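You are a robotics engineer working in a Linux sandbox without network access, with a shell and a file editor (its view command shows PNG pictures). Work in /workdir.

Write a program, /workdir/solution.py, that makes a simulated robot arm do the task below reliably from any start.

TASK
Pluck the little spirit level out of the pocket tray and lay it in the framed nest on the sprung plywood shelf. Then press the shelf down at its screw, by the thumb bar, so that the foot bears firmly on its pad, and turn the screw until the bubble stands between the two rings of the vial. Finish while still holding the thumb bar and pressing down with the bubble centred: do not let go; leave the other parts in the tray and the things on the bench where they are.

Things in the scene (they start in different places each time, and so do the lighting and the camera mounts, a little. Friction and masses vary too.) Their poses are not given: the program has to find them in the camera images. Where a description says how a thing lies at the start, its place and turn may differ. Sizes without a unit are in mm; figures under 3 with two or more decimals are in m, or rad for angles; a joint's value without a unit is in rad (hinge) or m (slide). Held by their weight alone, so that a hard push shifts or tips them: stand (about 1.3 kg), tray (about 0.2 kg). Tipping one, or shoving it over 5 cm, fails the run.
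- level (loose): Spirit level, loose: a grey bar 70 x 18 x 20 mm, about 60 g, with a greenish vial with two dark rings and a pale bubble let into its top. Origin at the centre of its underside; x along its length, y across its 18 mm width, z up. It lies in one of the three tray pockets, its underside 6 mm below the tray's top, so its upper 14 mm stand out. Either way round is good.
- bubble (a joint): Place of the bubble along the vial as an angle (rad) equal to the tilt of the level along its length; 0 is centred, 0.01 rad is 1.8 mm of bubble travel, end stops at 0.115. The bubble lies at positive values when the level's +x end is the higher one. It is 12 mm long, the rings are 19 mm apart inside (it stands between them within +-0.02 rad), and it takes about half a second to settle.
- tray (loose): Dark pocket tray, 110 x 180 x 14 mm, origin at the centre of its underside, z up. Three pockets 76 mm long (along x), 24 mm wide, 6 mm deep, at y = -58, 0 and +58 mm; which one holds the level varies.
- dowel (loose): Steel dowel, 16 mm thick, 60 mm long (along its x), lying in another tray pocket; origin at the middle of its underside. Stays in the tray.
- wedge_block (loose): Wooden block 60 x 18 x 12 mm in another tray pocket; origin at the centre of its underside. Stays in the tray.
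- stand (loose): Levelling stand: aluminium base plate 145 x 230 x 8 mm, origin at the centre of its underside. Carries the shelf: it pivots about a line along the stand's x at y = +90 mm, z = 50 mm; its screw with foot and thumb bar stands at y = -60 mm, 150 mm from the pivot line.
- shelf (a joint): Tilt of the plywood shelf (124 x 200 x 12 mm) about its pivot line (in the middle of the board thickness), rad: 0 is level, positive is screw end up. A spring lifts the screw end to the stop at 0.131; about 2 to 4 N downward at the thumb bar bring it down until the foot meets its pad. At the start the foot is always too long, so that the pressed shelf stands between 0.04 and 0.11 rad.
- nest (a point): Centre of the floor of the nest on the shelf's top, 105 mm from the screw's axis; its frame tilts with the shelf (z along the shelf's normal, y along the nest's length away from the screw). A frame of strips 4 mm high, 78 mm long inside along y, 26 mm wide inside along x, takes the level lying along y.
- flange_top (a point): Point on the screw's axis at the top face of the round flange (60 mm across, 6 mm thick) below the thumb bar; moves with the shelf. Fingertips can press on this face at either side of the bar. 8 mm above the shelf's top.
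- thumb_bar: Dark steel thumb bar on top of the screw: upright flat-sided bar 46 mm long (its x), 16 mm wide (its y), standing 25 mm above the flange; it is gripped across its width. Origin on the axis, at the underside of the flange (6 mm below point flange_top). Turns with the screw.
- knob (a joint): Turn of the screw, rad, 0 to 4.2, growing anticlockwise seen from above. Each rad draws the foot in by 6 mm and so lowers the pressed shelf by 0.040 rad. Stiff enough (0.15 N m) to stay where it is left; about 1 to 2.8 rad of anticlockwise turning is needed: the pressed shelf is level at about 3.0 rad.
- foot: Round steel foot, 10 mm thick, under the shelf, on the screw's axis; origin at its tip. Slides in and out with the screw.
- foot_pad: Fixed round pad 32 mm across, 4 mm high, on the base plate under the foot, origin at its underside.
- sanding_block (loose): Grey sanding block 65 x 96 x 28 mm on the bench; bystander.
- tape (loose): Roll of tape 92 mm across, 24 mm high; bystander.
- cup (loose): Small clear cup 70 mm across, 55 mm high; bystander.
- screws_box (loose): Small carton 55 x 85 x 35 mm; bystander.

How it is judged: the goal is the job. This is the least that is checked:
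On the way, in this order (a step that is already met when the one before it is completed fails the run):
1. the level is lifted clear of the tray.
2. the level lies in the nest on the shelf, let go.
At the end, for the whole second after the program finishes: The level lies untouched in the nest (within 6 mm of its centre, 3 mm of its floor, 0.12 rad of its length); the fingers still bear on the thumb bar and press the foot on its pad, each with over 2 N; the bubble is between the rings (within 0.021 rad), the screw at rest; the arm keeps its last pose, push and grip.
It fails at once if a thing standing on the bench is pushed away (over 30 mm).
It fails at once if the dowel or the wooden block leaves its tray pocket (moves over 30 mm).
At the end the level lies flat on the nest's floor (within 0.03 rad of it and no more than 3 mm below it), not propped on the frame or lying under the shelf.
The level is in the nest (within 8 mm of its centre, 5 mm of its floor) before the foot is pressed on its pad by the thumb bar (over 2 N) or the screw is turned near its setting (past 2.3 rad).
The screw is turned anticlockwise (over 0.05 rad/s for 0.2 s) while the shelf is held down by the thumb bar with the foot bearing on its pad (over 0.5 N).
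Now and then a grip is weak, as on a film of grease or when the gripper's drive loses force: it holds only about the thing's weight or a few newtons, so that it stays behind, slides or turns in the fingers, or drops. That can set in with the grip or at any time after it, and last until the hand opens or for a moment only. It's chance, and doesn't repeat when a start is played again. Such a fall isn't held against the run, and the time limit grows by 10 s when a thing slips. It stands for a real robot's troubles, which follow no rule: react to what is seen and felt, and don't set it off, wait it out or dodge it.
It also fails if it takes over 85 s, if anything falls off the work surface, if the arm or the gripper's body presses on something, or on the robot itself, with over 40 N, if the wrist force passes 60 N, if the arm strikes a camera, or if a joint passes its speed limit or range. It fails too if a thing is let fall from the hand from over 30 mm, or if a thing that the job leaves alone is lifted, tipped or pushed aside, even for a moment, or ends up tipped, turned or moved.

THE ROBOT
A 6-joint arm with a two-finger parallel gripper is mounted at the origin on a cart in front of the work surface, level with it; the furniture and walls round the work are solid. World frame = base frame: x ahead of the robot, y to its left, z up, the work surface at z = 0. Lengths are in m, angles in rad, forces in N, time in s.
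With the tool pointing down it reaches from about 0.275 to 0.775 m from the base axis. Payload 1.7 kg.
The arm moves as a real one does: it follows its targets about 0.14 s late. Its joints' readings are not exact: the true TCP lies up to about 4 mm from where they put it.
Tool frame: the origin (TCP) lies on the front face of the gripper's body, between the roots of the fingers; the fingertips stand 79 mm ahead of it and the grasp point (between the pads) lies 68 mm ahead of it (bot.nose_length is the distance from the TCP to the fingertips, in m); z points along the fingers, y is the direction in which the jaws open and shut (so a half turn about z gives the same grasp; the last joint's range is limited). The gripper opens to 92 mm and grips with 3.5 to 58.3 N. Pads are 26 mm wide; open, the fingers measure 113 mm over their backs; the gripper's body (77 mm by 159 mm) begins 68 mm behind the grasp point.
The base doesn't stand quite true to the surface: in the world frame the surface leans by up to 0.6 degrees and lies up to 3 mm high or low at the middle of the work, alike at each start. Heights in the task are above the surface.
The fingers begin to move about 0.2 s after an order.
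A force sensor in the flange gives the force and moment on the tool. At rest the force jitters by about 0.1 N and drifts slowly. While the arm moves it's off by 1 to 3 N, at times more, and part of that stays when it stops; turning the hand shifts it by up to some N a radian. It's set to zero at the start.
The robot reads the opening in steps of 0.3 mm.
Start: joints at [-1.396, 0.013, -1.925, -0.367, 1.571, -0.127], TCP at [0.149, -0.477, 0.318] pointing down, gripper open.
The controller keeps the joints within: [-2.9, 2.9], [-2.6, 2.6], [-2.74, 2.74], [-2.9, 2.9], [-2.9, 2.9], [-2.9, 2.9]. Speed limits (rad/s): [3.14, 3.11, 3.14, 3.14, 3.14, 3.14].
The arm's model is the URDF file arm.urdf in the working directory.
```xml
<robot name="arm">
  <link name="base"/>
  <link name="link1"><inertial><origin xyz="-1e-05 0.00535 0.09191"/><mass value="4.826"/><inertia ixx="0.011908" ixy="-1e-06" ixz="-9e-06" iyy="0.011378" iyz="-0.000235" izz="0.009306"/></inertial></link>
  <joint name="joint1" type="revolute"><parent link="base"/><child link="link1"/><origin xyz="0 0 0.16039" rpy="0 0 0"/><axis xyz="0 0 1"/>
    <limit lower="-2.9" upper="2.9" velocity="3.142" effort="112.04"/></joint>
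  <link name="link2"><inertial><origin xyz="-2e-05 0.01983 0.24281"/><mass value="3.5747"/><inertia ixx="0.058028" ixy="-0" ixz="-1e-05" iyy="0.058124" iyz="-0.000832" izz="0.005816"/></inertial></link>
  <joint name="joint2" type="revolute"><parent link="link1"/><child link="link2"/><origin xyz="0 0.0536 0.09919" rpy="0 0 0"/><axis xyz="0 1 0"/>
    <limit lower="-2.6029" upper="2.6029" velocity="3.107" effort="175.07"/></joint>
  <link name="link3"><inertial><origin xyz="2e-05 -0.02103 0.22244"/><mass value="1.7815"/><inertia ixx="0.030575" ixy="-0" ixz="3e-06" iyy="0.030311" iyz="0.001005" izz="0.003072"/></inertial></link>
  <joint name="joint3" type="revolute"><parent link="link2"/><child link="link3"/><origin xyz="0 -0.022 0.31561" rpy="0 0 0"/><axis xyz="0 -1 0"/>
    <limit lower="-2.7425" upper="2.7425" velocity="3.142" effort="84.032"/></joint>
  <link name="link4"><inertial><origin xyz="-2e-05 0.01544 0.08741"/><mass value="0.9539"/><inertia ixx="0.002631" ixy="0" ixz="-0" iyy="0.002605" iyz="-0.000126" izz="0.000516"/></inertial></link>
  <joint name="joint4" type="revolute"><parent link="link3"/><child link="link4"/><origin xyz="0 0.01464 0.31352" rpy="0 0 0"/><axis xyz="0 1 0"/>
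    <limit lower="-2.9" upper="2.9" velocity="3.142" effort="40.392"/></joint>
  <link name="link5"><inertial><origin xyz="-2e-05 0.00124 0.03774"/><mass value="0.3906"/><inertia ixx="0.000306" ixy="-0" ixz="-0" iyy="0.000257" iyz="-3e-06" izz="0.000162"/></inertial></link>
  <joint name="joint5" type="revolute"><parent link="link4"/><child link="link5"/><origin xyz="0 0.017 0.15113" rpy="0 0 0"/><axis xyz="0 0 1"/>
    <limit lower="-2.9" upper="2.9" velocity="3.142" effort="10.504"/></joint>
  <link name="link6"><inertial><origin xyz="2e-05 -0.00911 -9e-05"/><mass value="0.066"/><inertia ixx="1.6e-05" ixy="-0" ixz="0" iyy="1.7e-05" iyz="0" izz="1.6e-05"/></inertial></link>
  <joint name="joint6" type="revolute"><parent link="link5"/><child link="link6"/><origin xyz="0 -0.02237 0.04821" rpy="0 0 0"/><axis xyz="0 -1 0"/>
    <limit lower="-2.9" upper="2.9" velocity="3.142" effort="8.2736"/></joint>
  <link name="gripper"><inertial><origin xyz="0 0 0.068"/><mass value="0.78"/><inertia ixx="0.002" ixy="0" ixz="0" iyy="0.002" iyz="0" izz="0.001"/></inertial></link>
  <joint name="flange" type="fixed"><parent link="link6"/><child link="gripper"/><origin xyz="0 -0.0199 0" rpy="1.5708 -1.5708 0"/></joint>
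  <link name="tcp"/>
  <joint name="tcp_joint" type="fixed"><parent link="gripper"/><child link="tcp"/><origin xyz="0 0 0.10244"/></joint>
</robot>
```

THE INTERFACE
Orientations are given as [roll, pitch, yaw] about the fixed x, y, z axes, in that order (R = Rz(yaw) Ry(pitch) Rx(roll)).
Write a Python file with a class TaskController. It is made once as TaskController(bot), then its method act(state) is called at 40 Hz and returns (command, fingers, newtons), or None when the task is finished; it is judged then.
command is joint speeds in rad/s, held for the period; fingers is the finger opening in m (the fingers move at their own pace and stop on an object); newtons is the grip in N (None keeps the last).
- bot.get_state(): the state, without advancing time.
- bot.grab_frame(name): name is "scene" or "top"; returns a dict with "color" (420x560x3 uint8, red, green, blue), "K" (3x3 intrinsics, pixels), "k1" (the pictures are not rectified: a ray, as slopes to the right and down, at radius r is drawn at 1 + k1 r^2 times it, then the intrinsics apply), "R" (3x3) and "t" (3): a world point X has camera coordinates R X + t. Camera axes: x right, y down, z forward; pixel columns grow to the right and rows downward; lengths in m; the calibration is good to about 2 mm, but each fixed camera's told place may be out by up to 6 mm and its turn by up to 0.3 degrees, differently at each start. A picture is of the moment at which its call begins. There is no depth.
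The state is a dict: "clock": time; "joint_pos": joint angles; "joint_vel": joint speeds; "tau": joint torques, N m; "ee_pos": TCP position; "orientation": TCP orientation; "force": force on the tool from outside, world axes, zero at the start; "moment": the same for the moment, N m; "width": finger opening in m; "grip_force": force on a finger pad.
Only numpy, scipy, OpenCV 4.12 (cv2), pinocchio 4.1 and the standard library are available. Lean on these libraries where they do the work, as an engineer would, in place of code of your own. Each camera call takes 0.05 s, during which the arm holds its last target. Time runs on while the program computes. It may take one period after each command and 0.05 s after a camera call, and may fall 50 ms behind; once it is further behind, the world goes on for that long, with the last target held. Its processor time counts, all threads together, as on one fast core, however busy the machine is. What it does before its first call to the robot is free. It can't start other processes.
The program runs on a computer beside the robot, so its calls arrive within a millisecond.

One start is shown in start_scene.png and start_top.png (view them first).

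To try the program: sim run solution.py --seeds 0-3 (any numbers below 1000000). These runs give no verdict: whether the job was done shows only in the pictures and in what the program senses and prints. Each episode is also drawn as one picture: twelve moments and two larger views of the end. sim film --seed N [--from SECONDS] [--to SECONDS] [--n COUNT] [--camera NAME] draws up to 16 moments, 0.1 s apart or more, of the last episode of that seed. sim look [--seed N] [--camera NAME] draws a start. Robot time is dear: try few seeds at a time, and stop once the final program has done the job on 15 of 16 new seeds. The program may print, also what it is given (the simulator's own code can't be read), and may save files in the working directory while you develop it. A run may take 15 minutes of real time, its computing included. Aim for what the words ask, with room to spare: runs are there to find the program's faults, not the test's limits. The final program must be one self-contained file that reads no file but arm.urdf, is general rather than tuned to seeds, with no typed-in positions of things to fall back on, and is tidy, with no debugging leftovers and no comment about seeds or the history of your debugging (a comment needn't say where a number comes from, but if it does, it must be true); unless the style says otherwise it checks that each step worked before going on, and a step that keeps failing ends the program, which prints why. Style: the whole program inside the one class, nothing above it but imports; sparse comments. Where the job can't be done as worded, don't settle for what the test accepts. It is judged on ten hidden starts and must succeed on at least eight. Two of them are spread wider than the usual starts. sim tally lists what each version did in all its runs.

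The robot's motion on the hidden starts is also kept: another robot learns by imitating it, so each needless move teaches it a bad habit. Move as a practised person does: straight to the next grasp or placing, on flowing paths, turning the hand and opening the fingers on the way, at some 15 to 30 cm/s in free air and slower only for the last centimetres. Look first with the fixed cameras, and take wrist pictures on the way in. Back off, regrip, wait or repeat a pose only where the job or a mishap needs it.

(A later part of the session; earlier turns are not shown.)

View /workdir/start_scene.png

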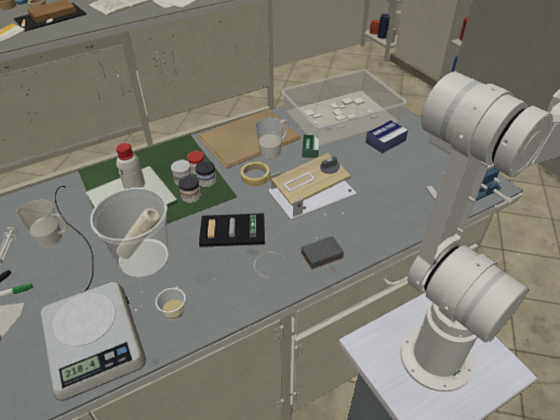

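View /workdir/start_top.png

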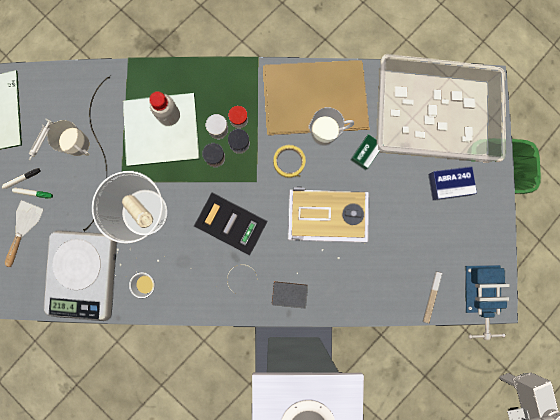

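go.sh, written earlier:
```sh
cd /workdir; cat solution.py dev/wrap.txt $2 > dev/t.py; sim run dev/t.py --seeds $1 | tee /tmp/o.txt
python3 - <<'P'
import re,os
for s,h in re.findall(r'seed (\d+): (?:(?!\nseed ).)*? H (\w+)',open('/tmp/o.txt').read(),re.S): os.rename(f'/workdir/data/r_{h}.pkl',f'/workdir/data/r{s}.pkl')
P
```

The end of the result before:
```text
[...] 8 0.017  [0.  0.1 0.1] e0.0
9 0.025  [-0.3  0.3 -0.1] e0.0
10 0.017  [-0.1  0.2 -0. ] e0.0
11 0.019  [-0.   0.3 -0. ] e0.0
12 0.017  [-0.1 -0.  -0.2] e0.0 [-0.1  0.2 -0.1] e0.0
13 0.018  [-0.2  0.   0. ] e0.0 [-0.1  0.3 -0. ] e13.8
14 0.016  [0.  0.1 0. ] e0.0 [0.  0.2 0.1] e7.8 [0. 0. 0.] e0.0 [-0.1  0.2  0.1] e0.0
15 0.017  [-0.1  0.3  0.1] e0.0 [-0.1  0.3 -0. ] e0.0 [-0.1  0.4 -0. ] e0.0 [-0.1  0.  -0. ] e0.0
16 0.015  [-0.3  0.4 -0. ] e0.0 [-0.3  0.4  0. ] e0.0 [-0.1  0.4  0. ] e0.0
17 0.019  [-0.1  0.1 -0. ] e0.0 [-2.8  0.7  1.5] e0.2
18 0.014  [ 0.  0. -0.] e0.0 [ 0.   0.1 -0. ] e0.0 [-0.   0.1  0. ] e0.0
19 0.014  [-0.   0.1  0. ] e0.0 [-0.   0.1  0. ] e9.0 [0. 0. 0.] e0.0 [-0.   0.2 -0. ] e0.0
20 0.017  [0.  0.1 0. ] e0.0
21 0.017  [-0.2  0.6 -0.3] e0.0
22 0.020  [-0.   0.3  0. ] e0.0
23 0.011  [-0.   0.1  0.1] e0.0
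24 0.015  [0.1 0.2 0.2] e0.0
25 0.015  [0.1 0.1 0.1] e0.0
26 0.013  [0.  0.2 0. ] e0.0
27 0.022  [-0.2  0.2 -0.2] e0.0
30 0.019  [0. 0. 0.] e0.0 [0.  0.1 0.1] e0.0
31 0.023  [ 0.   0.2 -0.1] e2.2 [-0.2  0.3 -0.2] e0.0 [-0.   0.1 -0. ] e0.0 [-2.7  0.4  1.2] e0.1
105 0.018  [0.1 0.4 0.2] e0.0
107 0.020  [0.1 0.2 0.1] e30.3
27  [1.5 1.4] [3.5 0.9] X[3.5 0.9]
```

```bash
cd /workdir; cat solution.py; cat dev/trk.py; cat dev/go.sh
```

```text
import cv2
import numpy as np
import pinocchio as pin
from scipy.interpolate import BSpline
from scipy.optimize import least_squares
from scipy.special import expit


class TaskController:
    """Lays the level in its nest, then presses the shelf down and screws it level.

    Places are kept as the top camera sees them, with the bench at z = 0; `offset` takes the
    arm's own readings there. A hand pose is [fingertip x, y, z, lean about x, lean about y, yaw].
    """

    DT = 0.025
    UP = np.array([0.0, 0.0, 1.0])
    SHELF_STOP = 0.131
    TILT_PER_TURN = 0.04
    LEVEL_KNOB = 3.0
    NEST = np.array([0.0, -0.045, 0.006])  # in the shelf's frame, from the pivot
    FLANGE = np.array([0.0, -0.150, 0.014])
    HAND_PLATE = (0.022, 0.0795, 0.095)  # top of the gripper: half sizes, height over the TCP
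    NEST_LEANS = (-0.45, 0.66)  # how far the wrist may lean towards and away from the base at the nest
    PRESS = 13.0
    CREEP = 0.015
    WRIST_LIMIT = 2.84

    class Failure(Exception):
        pass

    def __init__(self, bot):
        cv2.setNumThreads(1)
        self.model = pin.buildModelFromUrdf("arm.urdf")
        self.data = self.model.createData()
        self.tcp = self.model.getFrameId("tcp")
        self.bot = bot
        self.nose = bot.nose_length
        self.offset, self.offset_seen = np.zeros(3), np.zeros(3)
        self.opening, self.grip = 0.046, 25.0
        self.forces, self.gains, self.latest = [], {}, {}
        self.scene_shift = np.zeros(3)
        self.steps = self.job()

    def act(self, state):
        self.state = state
        self.forces = self.forces[-11:] + [np.array(state["force"])]
        try:
            if np.linalg.norm(self.force()) > 45:
                raise self.Failure("the hand has run into something")
            return next(self.steps, None)
        except self.Failure as why:
            print("Stopped:", why)
            return None

    # Geometry

    @staticmethod
    def rot(x=0.0, y=0.0, z=0.0):
        return pin.exp3(np.array([x, y, z], float))

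    @staticmethod
    def nearest(angle, near, period=np.pi):
        return near + (angle - near + period / 2) % period - period / 2

    @staticmethod
    def slab(hx, hy, heights, x=0.0, y=0.0):
        return np.array([(x + a * hx, y + b * hy, z) for z in heights for a in (-1, 1) for b in (-1, 1)])

    @staticmethod
    def oval(hx, hy, heights, x=0.0):
        turn = np.arange(20) * np.pi / 10
        return np.vstack([np.c_[x + hx * np.cos(turn), hy * np.sin(turn), np.full(20, z)] for z in heights])

    def shelf(self, tilt, stand=None):
        x, y, yaw = self.stand if stand is None else stand
        turn = self.rot(z=yaw)
        return turn @ self.rot(x=-tilt), np.array([x, y, 0.0]) + turn @ [0.0, 0.09, 0.05]

    def on_shelf(self, point, tilt, yaw):
        R, p = self.shelf(tilt)
        return np.r_[p + R @ point, -tilt * R[:2, 0], yaw]

    def hand_rotation(self, pose):
        return self.rot(*pose[3:5]) @ self.rot(z=pose[5]) @ self.rot(x=np.pi)

    def hand_pose(self, tip, R):
        lean = np.cross(-self.UP, R[:, 2])
        lean /= np.sinc(np.arccos(min(1.0, -R[2, 2])) / np.pi)
        ahead = self.rot(*-lean) @ R[:, 0]
        return np.r_[tip, lean[:2], np.arctan2(ahead[1], ahead[0])]

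    def raised(self, pose, height, up=None):
        up = -self.hand_rotation(pose)[:, 2] if up is None else up
        return pose + np.r_[height * up, 0, 0, 0]

    def backed_off(self, pose, z):
        """The pose drawn back along the fingers until the tips are at least this high."""
        return self.raised(pose, max(z - pose[2], 0.0) / -self.hand_rotation(pose)[2, 2])

    # Pictures

    def grab(self, name):
        """A picture in which the bench is mid grey; the scene camera is brought into line with the top one."""
        frame = dict(self.bot.grab_frame(name))
        frame["color"] = frame["color"].astype(np.float32)
        if name not in self.gains:
            bench = self.plan_view(frame, 0.0, reach=(0.2, 0.35), step=0.01)[0]
            self.gains[name] = 125 / np.median(bench, (0, 1))
        frame["color"] = cv2.transform(frame["color"], np.diag(self.gains[name]))
        if name == "scene":
            frame["t"] = frame["t"] + frame["R"] @ self.scene_shift
        self.latest[name] = frame
        return frame

    @staticmethod
    def project(frame, points):
        c = points @ frame["R"].T + frame["t"]
        ray = c[..., :2] / c[..., 2:]
        ray = ray * (1 + frame["k1"] * (ray ** 2).sum(-1, keepdims=True))
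        return ray * np.diag(frame["K"])[:2] + frame["K"][:2, 2]

    def sample(self, frame, points):
        uv = self.project(frame, points).astype(np.float32)
        return cv2.remap(frame["color"], uv[..., 0], uv[..., 1], cv2.INTER_LINEAR)

    def plan_view(self, frame, height, centre=(0.525, 0.0), reach=(0.3, 0.6), step=0.002):
        """The picture laid out on a level plane; by default over all that the arm can reach."""
        x, y = np.meshgrid(*(c + np.arange(-r, r, step) for c, r in zip(centre, reach)))
        points = np.stack([x, y, np.full_like(x, height)], -1)
        return self.sample(frame, points), points

    @staticmethod
    def blobs(mask, points, size, slack, close, trim=1):
        """Centre and lengthwise direction of the patches of about this size, the likeliest first."""
        mask = cv2.morphologyEx(mask.astype(np.uint8), cv2.MORPH_CLOSE, np.ones((close, close)))
        mask = cv2.morphologyEx(mask, cv2.MORPH_OPEN, np.ones((trim, trim)))
        found = []
        for outline in cv2.findContours(mask, cv2.RETR_LIST, cv2.CHAIN_APPROX_SIMPLE)[0]:
            xy = points[outline[:, 0, 1], outline[:, 0, 0], :2]
            centre, (a, b), angle = cv2.minAreaRect(1000 * xy.astype(np.float32))
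            miss = np.abs(np.array([max(a, b), min(a, b)]) / 1000 - size) / slack
            if miss.max() < 1:
                found.append((miss.sum(), np.r_[np.array(centre) / 1000, np.radians(angle) + (a < b) * np.pi / 2]))
        return [blob for _, blob in sorted(found, key=lambda f: f[0])]

    def cover(self, frame, points, pixels):
        """How much of each pixel the convex hull of the points covers."""
        uv = self.project(frame, points)
        uv = uv[cv2.convexHull(uv.astype(np.float32), returnPoints=False)[:, 0]]
        side = np.concatenate([uv[1:], uv[:1]]) - uv
        inward = side[:, ::-1] * [-1, 1] / np.hypot(*side.T)[:, None]
        return expit((inward @ pixels.T - (inward * uv).sum(1)[:, None]).min(0) / 0.25)

    def patch(self, frame, points):
        mask = np.zeros(frame["color"].shape[:2], np.uint8)
        outline = cv2.convexHull(np.round(16 * self.project(frame, points)).astype(np.int32))
        pixels = cv2.findNonZero(cv2.fillConvexPoly(mask, outline, 1, shift=4))
        if pixels is None:
            raise self.Failure("the work is out of a camera's view")
        pixels = pixels[:, 0]
        return pixels, frame["color"][pixels[:, 1], pixels[:, 0]].astype(float)

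    def paint(self, frame, patch, layers, backdrop=None):
        """Paints (paint number, points) layers over paint 0, or over a backdrop, in the colours
        that suit the patch best; gives the misfit and those colours."""
        pixels, seen = patch
        share = np.zeros((1 + max(n for n, _ in layers), len(pixels)))
        share[0] = 1
        for n, points in layers:
            alpha = self.cover(frame, points, pixels)
            share *= 1 - alpha
            share[n] += alpha
        if backdrop is not None:
            seen = seen - share[0][:, None] * backdrop[pixels[:, 1], pixels[:, 0]]
            share[0] = 0
        colours = np.linalg.solve(share @ share.T + 1e-4 * np.eye(len(share)), share @ seen)
        return (share.T @ colours - seen).ravel(), colours

    @staticmethod
    def refine(misfit, start, scale, rounds, **loss):
        fit = least_squares(lambda d: misfit(start + (d - 1) * scale), np.ones(len(start)),
                            diff_step=0.03, max_nfev=rounds, ftol=3e-3, xtol=3e-3, **loss)
        return start + (fit.x - 1) * scale

    @staticmethod
    def greenness(colour):
        return colour[..., 1] - np.maximum(colour[..., 0], colour[..., 2])

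    def find_buckets(self, frame):
        """Wide pale rims, as (x, y, radius), taken to stand as high as the gripper's body."""
        view, points = self.plan_view(frame, 0.19, reach=(0.35, 0.7), step=0.003)
        lines = cv2.morphologyEx(view.min(-1), cv2.MORPH_TOPHAT, np.ones((7, 7))).clip(0, 40)
        circles = cv2.HoughCircles((6 * lines).astype(np.uint8), cv2.HOUGH_GRADIENT, 1, 2,
                                   param1=300, param2=10, minRadius=22, maxRadius=42)
        pale, rims = cv2.dilate(lines, np.ones((3, 3))) > 22, []
        turn = np.arange(60) * np.pi / 30
        for u, v, r in [] if circles is None else circles[0, :500]:
            rows, columns = np.round([v + r * np.sin(turn), u + r * np.cos(turn)]).astype(int)
            if pale[rows.clip(0, len(pale) - 1), columns.clip(0, pale.shape[1] - 1)].mean() > 0.8:
                rims.append(np.r_[points[0, 0, :2] + 0.003 * np.array([u, v]), 0.003 * r])
        return rims

    # The stand

    def stand_layers(self, stand, knob):
        R, p = self.shelf(self.SHELF_STOP, stand)
        nest, flange, turned = p + R @ self.NEST, p + R @ self.FLANGE, R @ self.rot(z=knob)
        on_nest = [(1, self.slab(0.018, 0.044, [0.003])), (0, self.slab(0.013, 0.039, [0.003]))]
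        on_screw = [(2, self.oval(0.03, 0.03, [-0.006, 0])), (3, self.slab(0.023, 0.008, [0, 0.025])),
                    (4, self.slab(0.023, 0.008, [0.025])), (5, self.oval(0.007, 0.007, [0.026]))]
        return [(n, nest + v @ R.T) for n, v in on_nest] + [(n, flange + v @ turned.T) for n, v in on_screw]

    def shelf_patch(self, frame, stand, points):
        R, p = self.shelf(self.SHELF_STOP, stand)
        return self.patch(frame, p + points @ R.T)

    def fit_stand(self, frame, stand, knob):
        patch = self.shelf_patch(frame, stand, self.slab(0.04, 0.09, [0.006], y=-0.085))
        return self.refine(lambda s: self.paint(frame, patch, self.stand_layers(s, knob))[0],
                           stand, np.array([0.003, 0.003, 0.03]), 5)

    def find_board(self, frame):
        view, points = self.plan_view(frame, 0.067, step=0.003)
        for warmth in (0.055, 0.09, 0.025):
            wood = (view @ [0.5, 0.5, -1] > warmth * view.sum(-1)) & (view[..., 0] > 110)
            for x, y, along in self.blobs(wood, points, (0.198, 0.122), (0.025, 0.02), 3, 5):
                axis = np.array([np.cos(along), np.sin(along), 0.0])
                ends = [self.oval(0.02, 0.02, [0.08]) + [x, y, 0] + side * 0.067 * axis for side in (1, -1)]
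                shade = self.sample(frame, np.array(ends)).mean((1, 2))
                if shade.min() < 0.75 * shade.max():
                    axis *= np.sign(shade[0] - shade[1])
                    return np.r_[[x, y] - 0.008 * axis[:2], np.arctan2(-axis[0], axis[1])]
        raise self.Failure("the stand's shelf was not found")

    def find_stand(self, top, scene):
        """Sets the stand's pose, the screw's turn and how far the scene camera disagrees."""
        stand, knob = self.fit_stand(top, self.find_board(top), 0.0), 0.0
        wide = [part[::3] for part in self.shelf_patch(scene, stand, self.slab(0.055, 0.09, [0.006], y=-0.085))]
        tries = [stand + [0.007 * x, 0.007 * y, 0] for x in range(-3, 4) for y in range(-3, 4)]
        poses = [stand, min(tries, key=lambda s: np.var(self.paint(scene, wide, self.stand_layers(s, 0.0))[0]))]
        screw = self.FLANGE + self.oval(0.027, 0.027, [0, 0.025])
        for turns in (np.arange(16) * np.pi / 16, np.arange(-4, 5) * 0.03):
            poses = [self.fit_stand(f, s, knob) for f, s in zip((top, scene), poses)]
            views = [(f, self.shelf_patch(f, s, screw), s) for f, s in zip((top, scene), poses)]
            knob = min(knob + turns, key=lambda k: sum(
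                np.log(np.var(self.paint(f, patch, self.stand_layers(s, k)[2:])[0])) for f, patch, s in views))
        self.stand = self.first_stand = poses[0]
        self.knob = self.nearest(knob, 1.2)
        self.scene_shift = np.r_[poses[1][:2] - poses[0][:2], 0.0]
        scene["t"] = scene["t"] + scene["R"] @ self.scene_shift

    def track_stand(self, frame):
        """The stand slides easily: matches the shelf's edges to the start picture again."""
        x, y = np.meshgrid(np.arange(-0.068, 0.069, 0.003), np.arange(-0.189, 0.024, 0.003))
        board = np.stack([x, y, np.full_like(x, 0.006)], -1)

        def look(picture, stand, points):
            R, p = self.shelf(self.SHELF_STOP, stand)
            return self.sample(dict(frame, color=picture), p + points @ R.T)

        for blur in (2.0, 0.7):
            now, old = (cv2.GaussianBlur(image[..., 2], (0, 0), blur) for image in (frame["color"], self.backdrops[0]))
            start = look(old, self.first_stand, board)
            slope = np.hypot(*np.gradient(start)) * ((abs(x) > 0.025) | (abs(y + 0.045) > 0.05))
            edges = slope > np.percentile(slope, 75)
            self.stand = self.refine(lambda s: look(now, s, board[edges][None])[0] - start[edges], self.stand,
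                                     np.array([0.01, 0.01, 0.1]), 10, loss="cauchy", f_scale=8)

    # The level: a pose is (rotation, middle of the bar)

    def level_layers(self, R, p, bubble):
        rings = [(2, self.slab(0.001, 0.006, [0.01], x=x)) for x in (-0.0105, 0.0105)]
        layers = [(1, self.slab(0.028, 0.006, [0.009])), *rings, (3, self.oval(0.006, 0.003, [0.01], x=0.18 * bubble))]
        return [(n, p + v @ R.T) for n, v in layers]

    def fit_level(self, frame, R, p):
        """Slides and turns an upright level to match the picture: (R, p, bubble), or None."""
        u, v = np.meshgrid(np.arange(-24, 25) / 1000, np.arange(-11, 12) / 1000)
        for _ in range(2):  # The vial's green gives its centre line; its shading would mislead.
            green = self.greenness(self.sample(frame, p + np.stack([u, v, 0 * u + 0.009], -1) @ R.T))
            weight = np.sqrt((green - 0.15 * green.max()).clip(0) + 1e-9)
            slope, aside = np.polyfit(u.ravel(), v.ravel(), 1, w=weight.ravel())
            R, p = R @ self.rot(z=slope), p + aside * R[:, 1]
        travel = np.arange(-0.115, 0.116, 0.005)
        pale = self.sample(frame, (p + 0.01 * R[:, 2] + 0.18 * travel[:, None] * R[:, 0])[None])[0].min(1)
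        bubble = travel[np.convolve(pale, np.ones(7), "same").argmax()]
        for _ in range(2):
            patch = self.patch(frame, p + self.slab(0.033, 0.0075, [0.01]) @ R.T)
            along, bubble = self.refine(
                lambda d: self.paint(frame, patch, self.level_layers(R, p + d[0] * R[:, 0], d[1]))[0],
                np.array([0, bubble]), np.array([0.002, 0.012]), 4)
            p = p + along * R[:, 0]
        misfit, (_, vial, _, pale) = self.paint(frame, patch, self.level_layers(R, p, bubble))
< truncated lines 295-545 >
...abs(np.sin(lean)) - 0.004
                pose = self.hand_pose(p + rise * up, np.c_[side * across, side * axis, -up] @ self.rot(y=lean))
                roll = np.arctan2(-side * across @ R[:, 2], up @ R[:, 2]) - lean
                nest_lean = np.clip(roll, *self.NEST_LEANS)
                yield dict(pose=pose, width=0.07, opening=0.088, rise=rise, lean=nest_lean, roll=roll - nest_lean,
                           cost=0.8 + 1.5 * abs(lean) + abs(nest_lean) + 4 * abs(roll - nest_lean))

    def hindrance(self, grasp, floor):
        """Infinite if the arm cannot get there; else grows near a bucket and with fingertips over other things."""
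        pose, half = grasp["pose"], grasp["opening"] / 2
        try:
            if abs(self.solve(pose)[5]) > 2.8 or self.data.oMi[4].translation[2] < 0.09:
                return np.inf
        except self.Failure:
            return np.inf
        tips = np.array([(x, s * y, 0) for x in (-0.013, 0, 0.013) for y in (half, half + 0.011) for s in (-1, 1)])
        fingers = [tips - h * self.UP for h in np.linspace(0, self.nose, 12)]
        body = np.mgrid[-0.055:0.022:8j, -0.08:0.08:17j, -self.nose:0:1j].reshape(3, -1).T
        body = body[(body[:, 0] > -0.023) | (abs(body[:, 1]) < 0.025)]
        hand = pose[:3] + np.vstack([*fingers, body, body - 0.09 * self.UP]) @ self.hand_rotation(pose).T
        x, y, z = ((hand - [*self.stand[:2], 0]) @ self.rot(z=self.stand[2])).T
        board = (abs(x) < 0.065) & (abs(y - 0.007) < 0.104) & (abs(z - 0.044 - self.SHELF_STOP * (0.09 - y)) < 0.009)
        brackets = (abs(abs(x) - 0.069) < 0.011) & (abs(y - 0.09) < 0.019) & (z < 0.068)
        screw = (np.hypot(x, y + 0.055) < 0.033) & (z < 0.11)
        if (board | brackets | screw).any():
            return np.inf
        gap = min([np.hypot(*(hand[:, :2] - rim[:2]).T).min() - rim[2] for rim in self.buckets] + [0.018])
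        cost = 200 * (0.018 - gap)
        if floor is not None:
            backdrop = dict(self.latest["top"], color=self.backdrops[0])
            under = self.sample(backdrop, np.vstack([floor, hand[:len(tips)]])[None])[0]
            cost += 4 * np.mean(np.abs(under[1:] - under[0]).max(1) > 30)
        return cost

    def choose_grasp(self, R, p, first):
        bearing = np.arctan2(p[1], p[0])
        grasps = list(self.grasps(R, p, first))
        for grasp in grasps:
            grasp["pose"][5] = self.nearest(grasp["pose"][5], bearing, 2 * np.pi)
            grasp["cost"] += 0.1 * abs(grasp["pose"][5] - bearing + 0.8) + self.hindrance(grasp, None if first else p)
        best = min(grasps, key=lambda g: g["cost"])
        if best["cost"] == np.inf:
            raise self.Failure("the level lies where the hand cannot get at it")
        return best

    def level_lost(self):
        return self.state["width"] < self.grasp["width"] - 0.006

    def close_on_level(self):
        width = self.grasp["width"]
        for _ in range(2):
            self.opening = 0.0
            yield from self.hold(0.2)
            yield from self.hold(0.5, lambda: self.level_lost() or (
                self.state["width"] < width + 0.003 and self.state["grip_force"] > 0.7 * self.grip))
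            if self.level_lost() or self.state["grip_force"] > 0.5 * self.grip:
                return abs(self.state["width"] - width) < 0.005
            self.opening = width + 0.014
            yield from self.hold(0.45)
        return False

    def pick(self, level, first):
        self.grasp = self.choose_grasp(*level, first)
        pose, self.opening = self.grasp["pose"], self.grasp["opening"]
        up = -self.hand_rotation(pose)[:, 2]
        over = self.backed_off(pose, 0.2 if first else 0.17)
        over[:2] += 0.15 * first * (self.pose[:2] - pose[:2])
        gap = 0.012 if first else 0.026
        yield from self.approach([over, self.raised(pose, 0.05), self.raised(pose, gap)], 0.04)
        if (yield from self.touch_down(gap + 0.01 * first, up)):
            if first:  # The fingertips are on the tray, which gives the bench's height.
                self.offset[2] = self.offset_seen[2] = pose[2] - self.pose[2]
                self.pose[2] = pose[2]
            self.pose = self.raised(self.pose, 0.002)
        return (yield from self.close_on_level())

    def place(self):
        """Carries the level to the nest and lets it go; True if it was set down flat."""
        R, p = self.shelf(self.SHELF_STOP)
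        grasp = self.grasp
        if "shift" in grasp:
            seat = self.on_shelf(self.NEST + [0, -grasp["shift"], 0.006], self.SHELF_STOP, self.stand[2] - np.pi / 2)
        else:  # Set down on an edge, short of its tipping point, the level falls upright.
            roll = grasp["roll"]
            height = 0.009 * abs(np.sin(roll)) + 0.01 * abs(np.cos(roll)) + grasp["rise"]
            tip = self.NEST + [np.clip(-0.012 * roll, -0.005, 0.005), 0, height]
            seat = self.hand_pose(p + R @ tip, R @ self.rot(y=grasp["lean"]) @ self.rot(x=np.pi))
        lift = self.backed_off(self.pose, seat[2] + 0.055)
        vias = [lift] + [self.raised(seat, h, R[:, 2]) for h in (0.055, 0.025, 0.009)]
        if not (yield from self.approach(vias, 0.025, self.level_lost)):
            return False
        landed = yield from self.touch_down(0.017, R[:, 2])
        self.pose = self.raised(self.pose, 0.0013 * landed, R[:, 2])
        self.opening = grasp["width"] + 0.018
        yield from self.hold(0.6, lambda: self.state["width"] > grasp["width"] + 0.008)
        return landed and abs(grasp.get("roll", 0)) < 0.1

    def fetch(self, level, first=False):
        if (yield from self.pick(level, first)):
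            return (yield from self.place())
        if not self.level_lost():
            self.opening = min(self.state["width"] + 0.016, 0.092)
            yield from self.hold(0.35)
        return False

    def stand_back(self):
        """Swings the hand out of both cameras' way and looks once the level has stopped rocking."""
        lifted = self.backed_off(self.pose, 0.15)
        turn = self.rot(z=-0.17 / np.hypot(*lifted[:2]))
        aside = np.r_[turn @ lifted[:3], 0, 0, np.clip(lifted[5], -2.0, 0.5)]
        aside[:2] *= min(1.0, 0.6 / np.hypot(*aside[:2]))
        aside[2] = 0.18
        yield from self.move([lifted, aside])
        views = []
        for _ in range(20):
            yield from self.hold(0.2)
            views = views[-2:] + [cv2.blur(self.plan_view(self.grab("top"), 0.03, step=0.003)[0][..., 0], (2, 2))]
            if len(views) == 3 and np.ptp(views, axis=0).max() < 30:
                break
        self.grab("scene")

    def lay_level(self, level):
        laid = yield from self.fetch(level, first=True)
        for _ in range(6):
            if laid:
                yield from self.reach_bar()
                if self.seated():
                    return
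            yield from self.stand_back()
            laid = self.seated()
            if not laid:
                print("The level is not in its nest; fetching it again.")
                level = self.find_fallen_level()
                laid = level is not None and (yield from self.fetch(level))
                if level is None and self.tip()[1] < self.stand[1] - 0.1:
                    raise self.Failure("the level has slipped to where it cannot be seen")
        raise self.Failure("the level could not be laid in its nest")

    # Working the screw

    def over_bar(self):
        """The hand on the flange of the raised shelf, turned to leave the last joint the most room."""
        pose = self.on_shelf(self.FLANGE, self.SHELF_STOP, self.pose[5])
        least = pose[5] + self.solve(pose)[5] - self.WRIST_LIMIT
        pose[5] = self.nearest(self.stand[2] + self.knob, least + np.pi / 2)
        return pose

    def reach_bar(self):
        pose = self.over_bar()
        vias = [self.backed_off(self.pose, pose[2] + 0.048)] + [self.raised(pose, h) for h in (0.06, 0.03, 0.005)]
        for command in self.approach(vias, 0.03):
            if self.pose[2] > pose[2] + 0.02:
                self.opening = 0.036
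            yield command

    def pressure(self, count=3):
        return (self.force(count) - self.idle)[2]

    def bar_held(self):
        return abs(self.state["width"] - 0.016) < 0.003 and self.state["grip_force"] > 0.5 * self.grip

    def wrist_room(self):
        return self.q[5] + self.WRIST_LIMIT

    def bear(self, spin):
        """One period of turning the screw at this rate, with the shelf held down on its foot."""
        self.knob += spin * self.DT
        self.tilt -= self.TILT_PER_TURN * spin * self.DT
        pose = self.on_shelf(self.FLANGE, self.tilt, self.pose[5] + spin * self.DT)
        self.lead[:2] += 0.2 * (0.6 * (pose[:2] - self.tip()[:2]) - self.lead[:2])  # The arm flexes under the push.
        self.lead[2] += np.clip(0.0006 * (self.pressure() - self.PRESS), -0.01, 0.01) * self.DT
        return self.command(pose + np.r_[self.lead, 0, 0, 0])

    def press(self):
        """Closes on the bar while going down along the shelf's arc until the foot bears."""
        self.grip = 35.0
        for height in np.arange(0.0045, -0.032, -self.CREEP * self.DT):
            if height > 0.001:
                self.idle = self.force(6)
            elif self.pressure(2) > 7.5:
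                break
            if height < 0.003:
                self.opening = 0.0
            self.tilt = self.SHELF_STOP + min(height, 0) / 0.15
            yield self.command(self.raised(self.on_shelf(self.FLANGE, self.tilt, self.pose[5]), max(height, 0)))
        else:
            raise self.Failure("the foot did not come to bear on its pad")
        self.lead = (self.pose[2] - self.tip()[2]) * self.UP
        self.tilt -= self.lead[2] / 0.15
        for _ in range(20):
            yield self.bear(0.0)
            if self.bar_held() and self.pressure() > 0.7 * self.PRESS:
                break
        return self.bar_held()

    def look_at_level(self):
        """The bubble, and the level's place across the nest; None for what is not seen."""
        level = self.level_in_nest(self.grab("top"), self.tilt)
        return (level[2], level[1] @ self.shelf(self.tilt)[0][:, 0]) if level else (None, None)

    def turn(self, goal, watch):
        """Turns the screw towards this setting; with `watch`, amends it by the bubble on the way."""
        spin = 0.0
        while abs(left := min(goal - self.knob, self.wrist_room())) > 0.01:
            if not self.bar_held():
                return False
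            spin += np.clip(np.sign(left) * min(1.2, np.sqrt(4.0 * abs(left))) - spin, -0.1, 0.08)
            yield self.bear(spin)
            if watch and goal - self.knob < 0.55:
                watch, bubble = False, self.look_at_level()[0]
                if bubble is not None:
                    goal = self.knob + max(bubble / self.TILT_PER_TURN - 0.18 * spin, spin ** 2 / 6)
        return True

    def centre_bubble(self):
        goal = self.LEVEL_KNOB
        for attempt in range(14):
            if not (yield from self.turn(goal, attempt == 0)):
                return False
            goal = self.knob
            looks = []
            for periods in (10, 4, 4):
                for _ in range(periods):
                    yield self.bear(0.0)
                looks.append(self.look_at_level())
            bubble, places = looks[-1][0], [place for _, place in looks]
            if None in places:
                raise self.Failure("the level is no longer seen in its nest")
            if not self.bar_held():
                return False
            if bubble is None or abs(bubble) > 0.009:
                goal = min(self.knob + (self.tilt if bubble is None else bubble) / self.TILT_PER_TURN, 4.1)
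                if goal > self.knob and self.wrist_room() < 0.05:
                    return False
            elif np.ptp(places) < 0.0003 and self.pressure(8) > 0.7 * self.PRESS:
                return True
        raise self.Failure("the bubble is not seen to settle between the rings")

    def retake_bar(self):
        """Lets the shelf up and opens the hand, winding it back if the last joint has run out."""
        yaw = self.nearest(self.state["orientation"][2], self.pose[5]) - max(self.state["width"] - 0.016, 0) / 0.03
        self.knob += yaw - self.pose[5]
        self.opening = 0.036
        yield from self.move([self.raised(self.on_shelf(self.FLANGE, self.SHELF_STOP, yaw), 0.005)], 0.06)
        yield from self.hold(0.15)
        if self.wrist_room() < max(self.LEVEL_KNOB - self.knob, 0.2):
            yield from self.move([self.raised(self.pose, 0.035)])
            yield from self.reach_bar()

    def job(self):
        self.q = np.array(self.state["joint_pos"])
        self.pose = np.r_[self.tip(), 0.0, 0.0, self.state["orientation"][2]]
        top, scene = self.grab("top"), self.grab("scene")
        self.find_stand(top, scene)
        level = self.find_level_in_tray(top)
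        self.buckets = self.find_buckets(top)
        self.backdrops = [self.without_level(frame, *level) for frame in (top, scene)]
        yield from self.lay_level(level)
        for _ in range(4):
            if (yield from self.press()) and (yield from self.centre_bubble()):
                print("Done: the bubble is between the rings and the shelf is held down.")
                return
            print("Taking a new hold of the thumb bar.")
            yield from self.retake_bar()
        raise self.Failure("the thumb bar could not be kept in the grip")
import sys,time,os,glob; sys.path.insert(0,'/workdir'); os.chdir('/workdir')
from v import *
import solution
rng=np.random.default_rng(0); worst=[]
for s in sorted(int(os.path.basename(p)[1:-4]) for p in glob.glob('data/r[0-9]*.pkl')):
    d=pickle.load(open(f'data/r{s}.pkl','rb')); T=np.array([l['st']['clock'] for l in d['log']]); out=''
    ph=lambda sh:d['log'][min(np.searchsorted(T,sh[1]['clock']+.03),len(T)-1)]['ph']
    seat=[sh for i,sh in enumerate(d['shots'][2:-1],2) if sh[0]=='top' and ('reach_bar' in ph(sh) and 'retake' not in ph(sh) or d['shots'][i+1][0]=='scene' and 'job' not in ph(sh) and ph(sh))]
    cur=[d['shots'][0]]
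    class B:
        nose_length=.0793
        def grab_frame(s,n): return cur[0][2]
    c=solution.TaskController(B()); c.backdrops=[c.grab('top')['color']]; c.first_stand=d['stand']
    for sh in seat[:4]:
        cur[0]=sh; f=c.grab('top'); c.stand=d['stand']; t=time.time(); c.track_stand(f); t=time.time()-t; a=c.stand
        c.stand=d['stand']+rng.choice([-1,1],3)*[.006,.005,.04]; c.track_stand(f)
        out+=' %s e%.1f'%(((a-d['stand'])*[1e3,1e3,1e2]).round(1),np.abs((c.stand-a)*[1e3,1e3,1e2]).max())
    print(s,'%.3f'%t,out)
cd /workdir; cat solution.py dev/wrap.txt $2 > dev/t.py; sim run dev/t.py --seeds $1 | tee /tmp/o.txt
python3 - <<'P'
import re,os
for s,h in re.findall(r'seed (\d+): (?:(?!\nseed ).)*? H (\w+)',open('/tmp/o.txt').read(),re.S): os.rename(f'/workdir/data/r_{h}.pkl',f'/workdir/data/r{s}.pkl')
P
```

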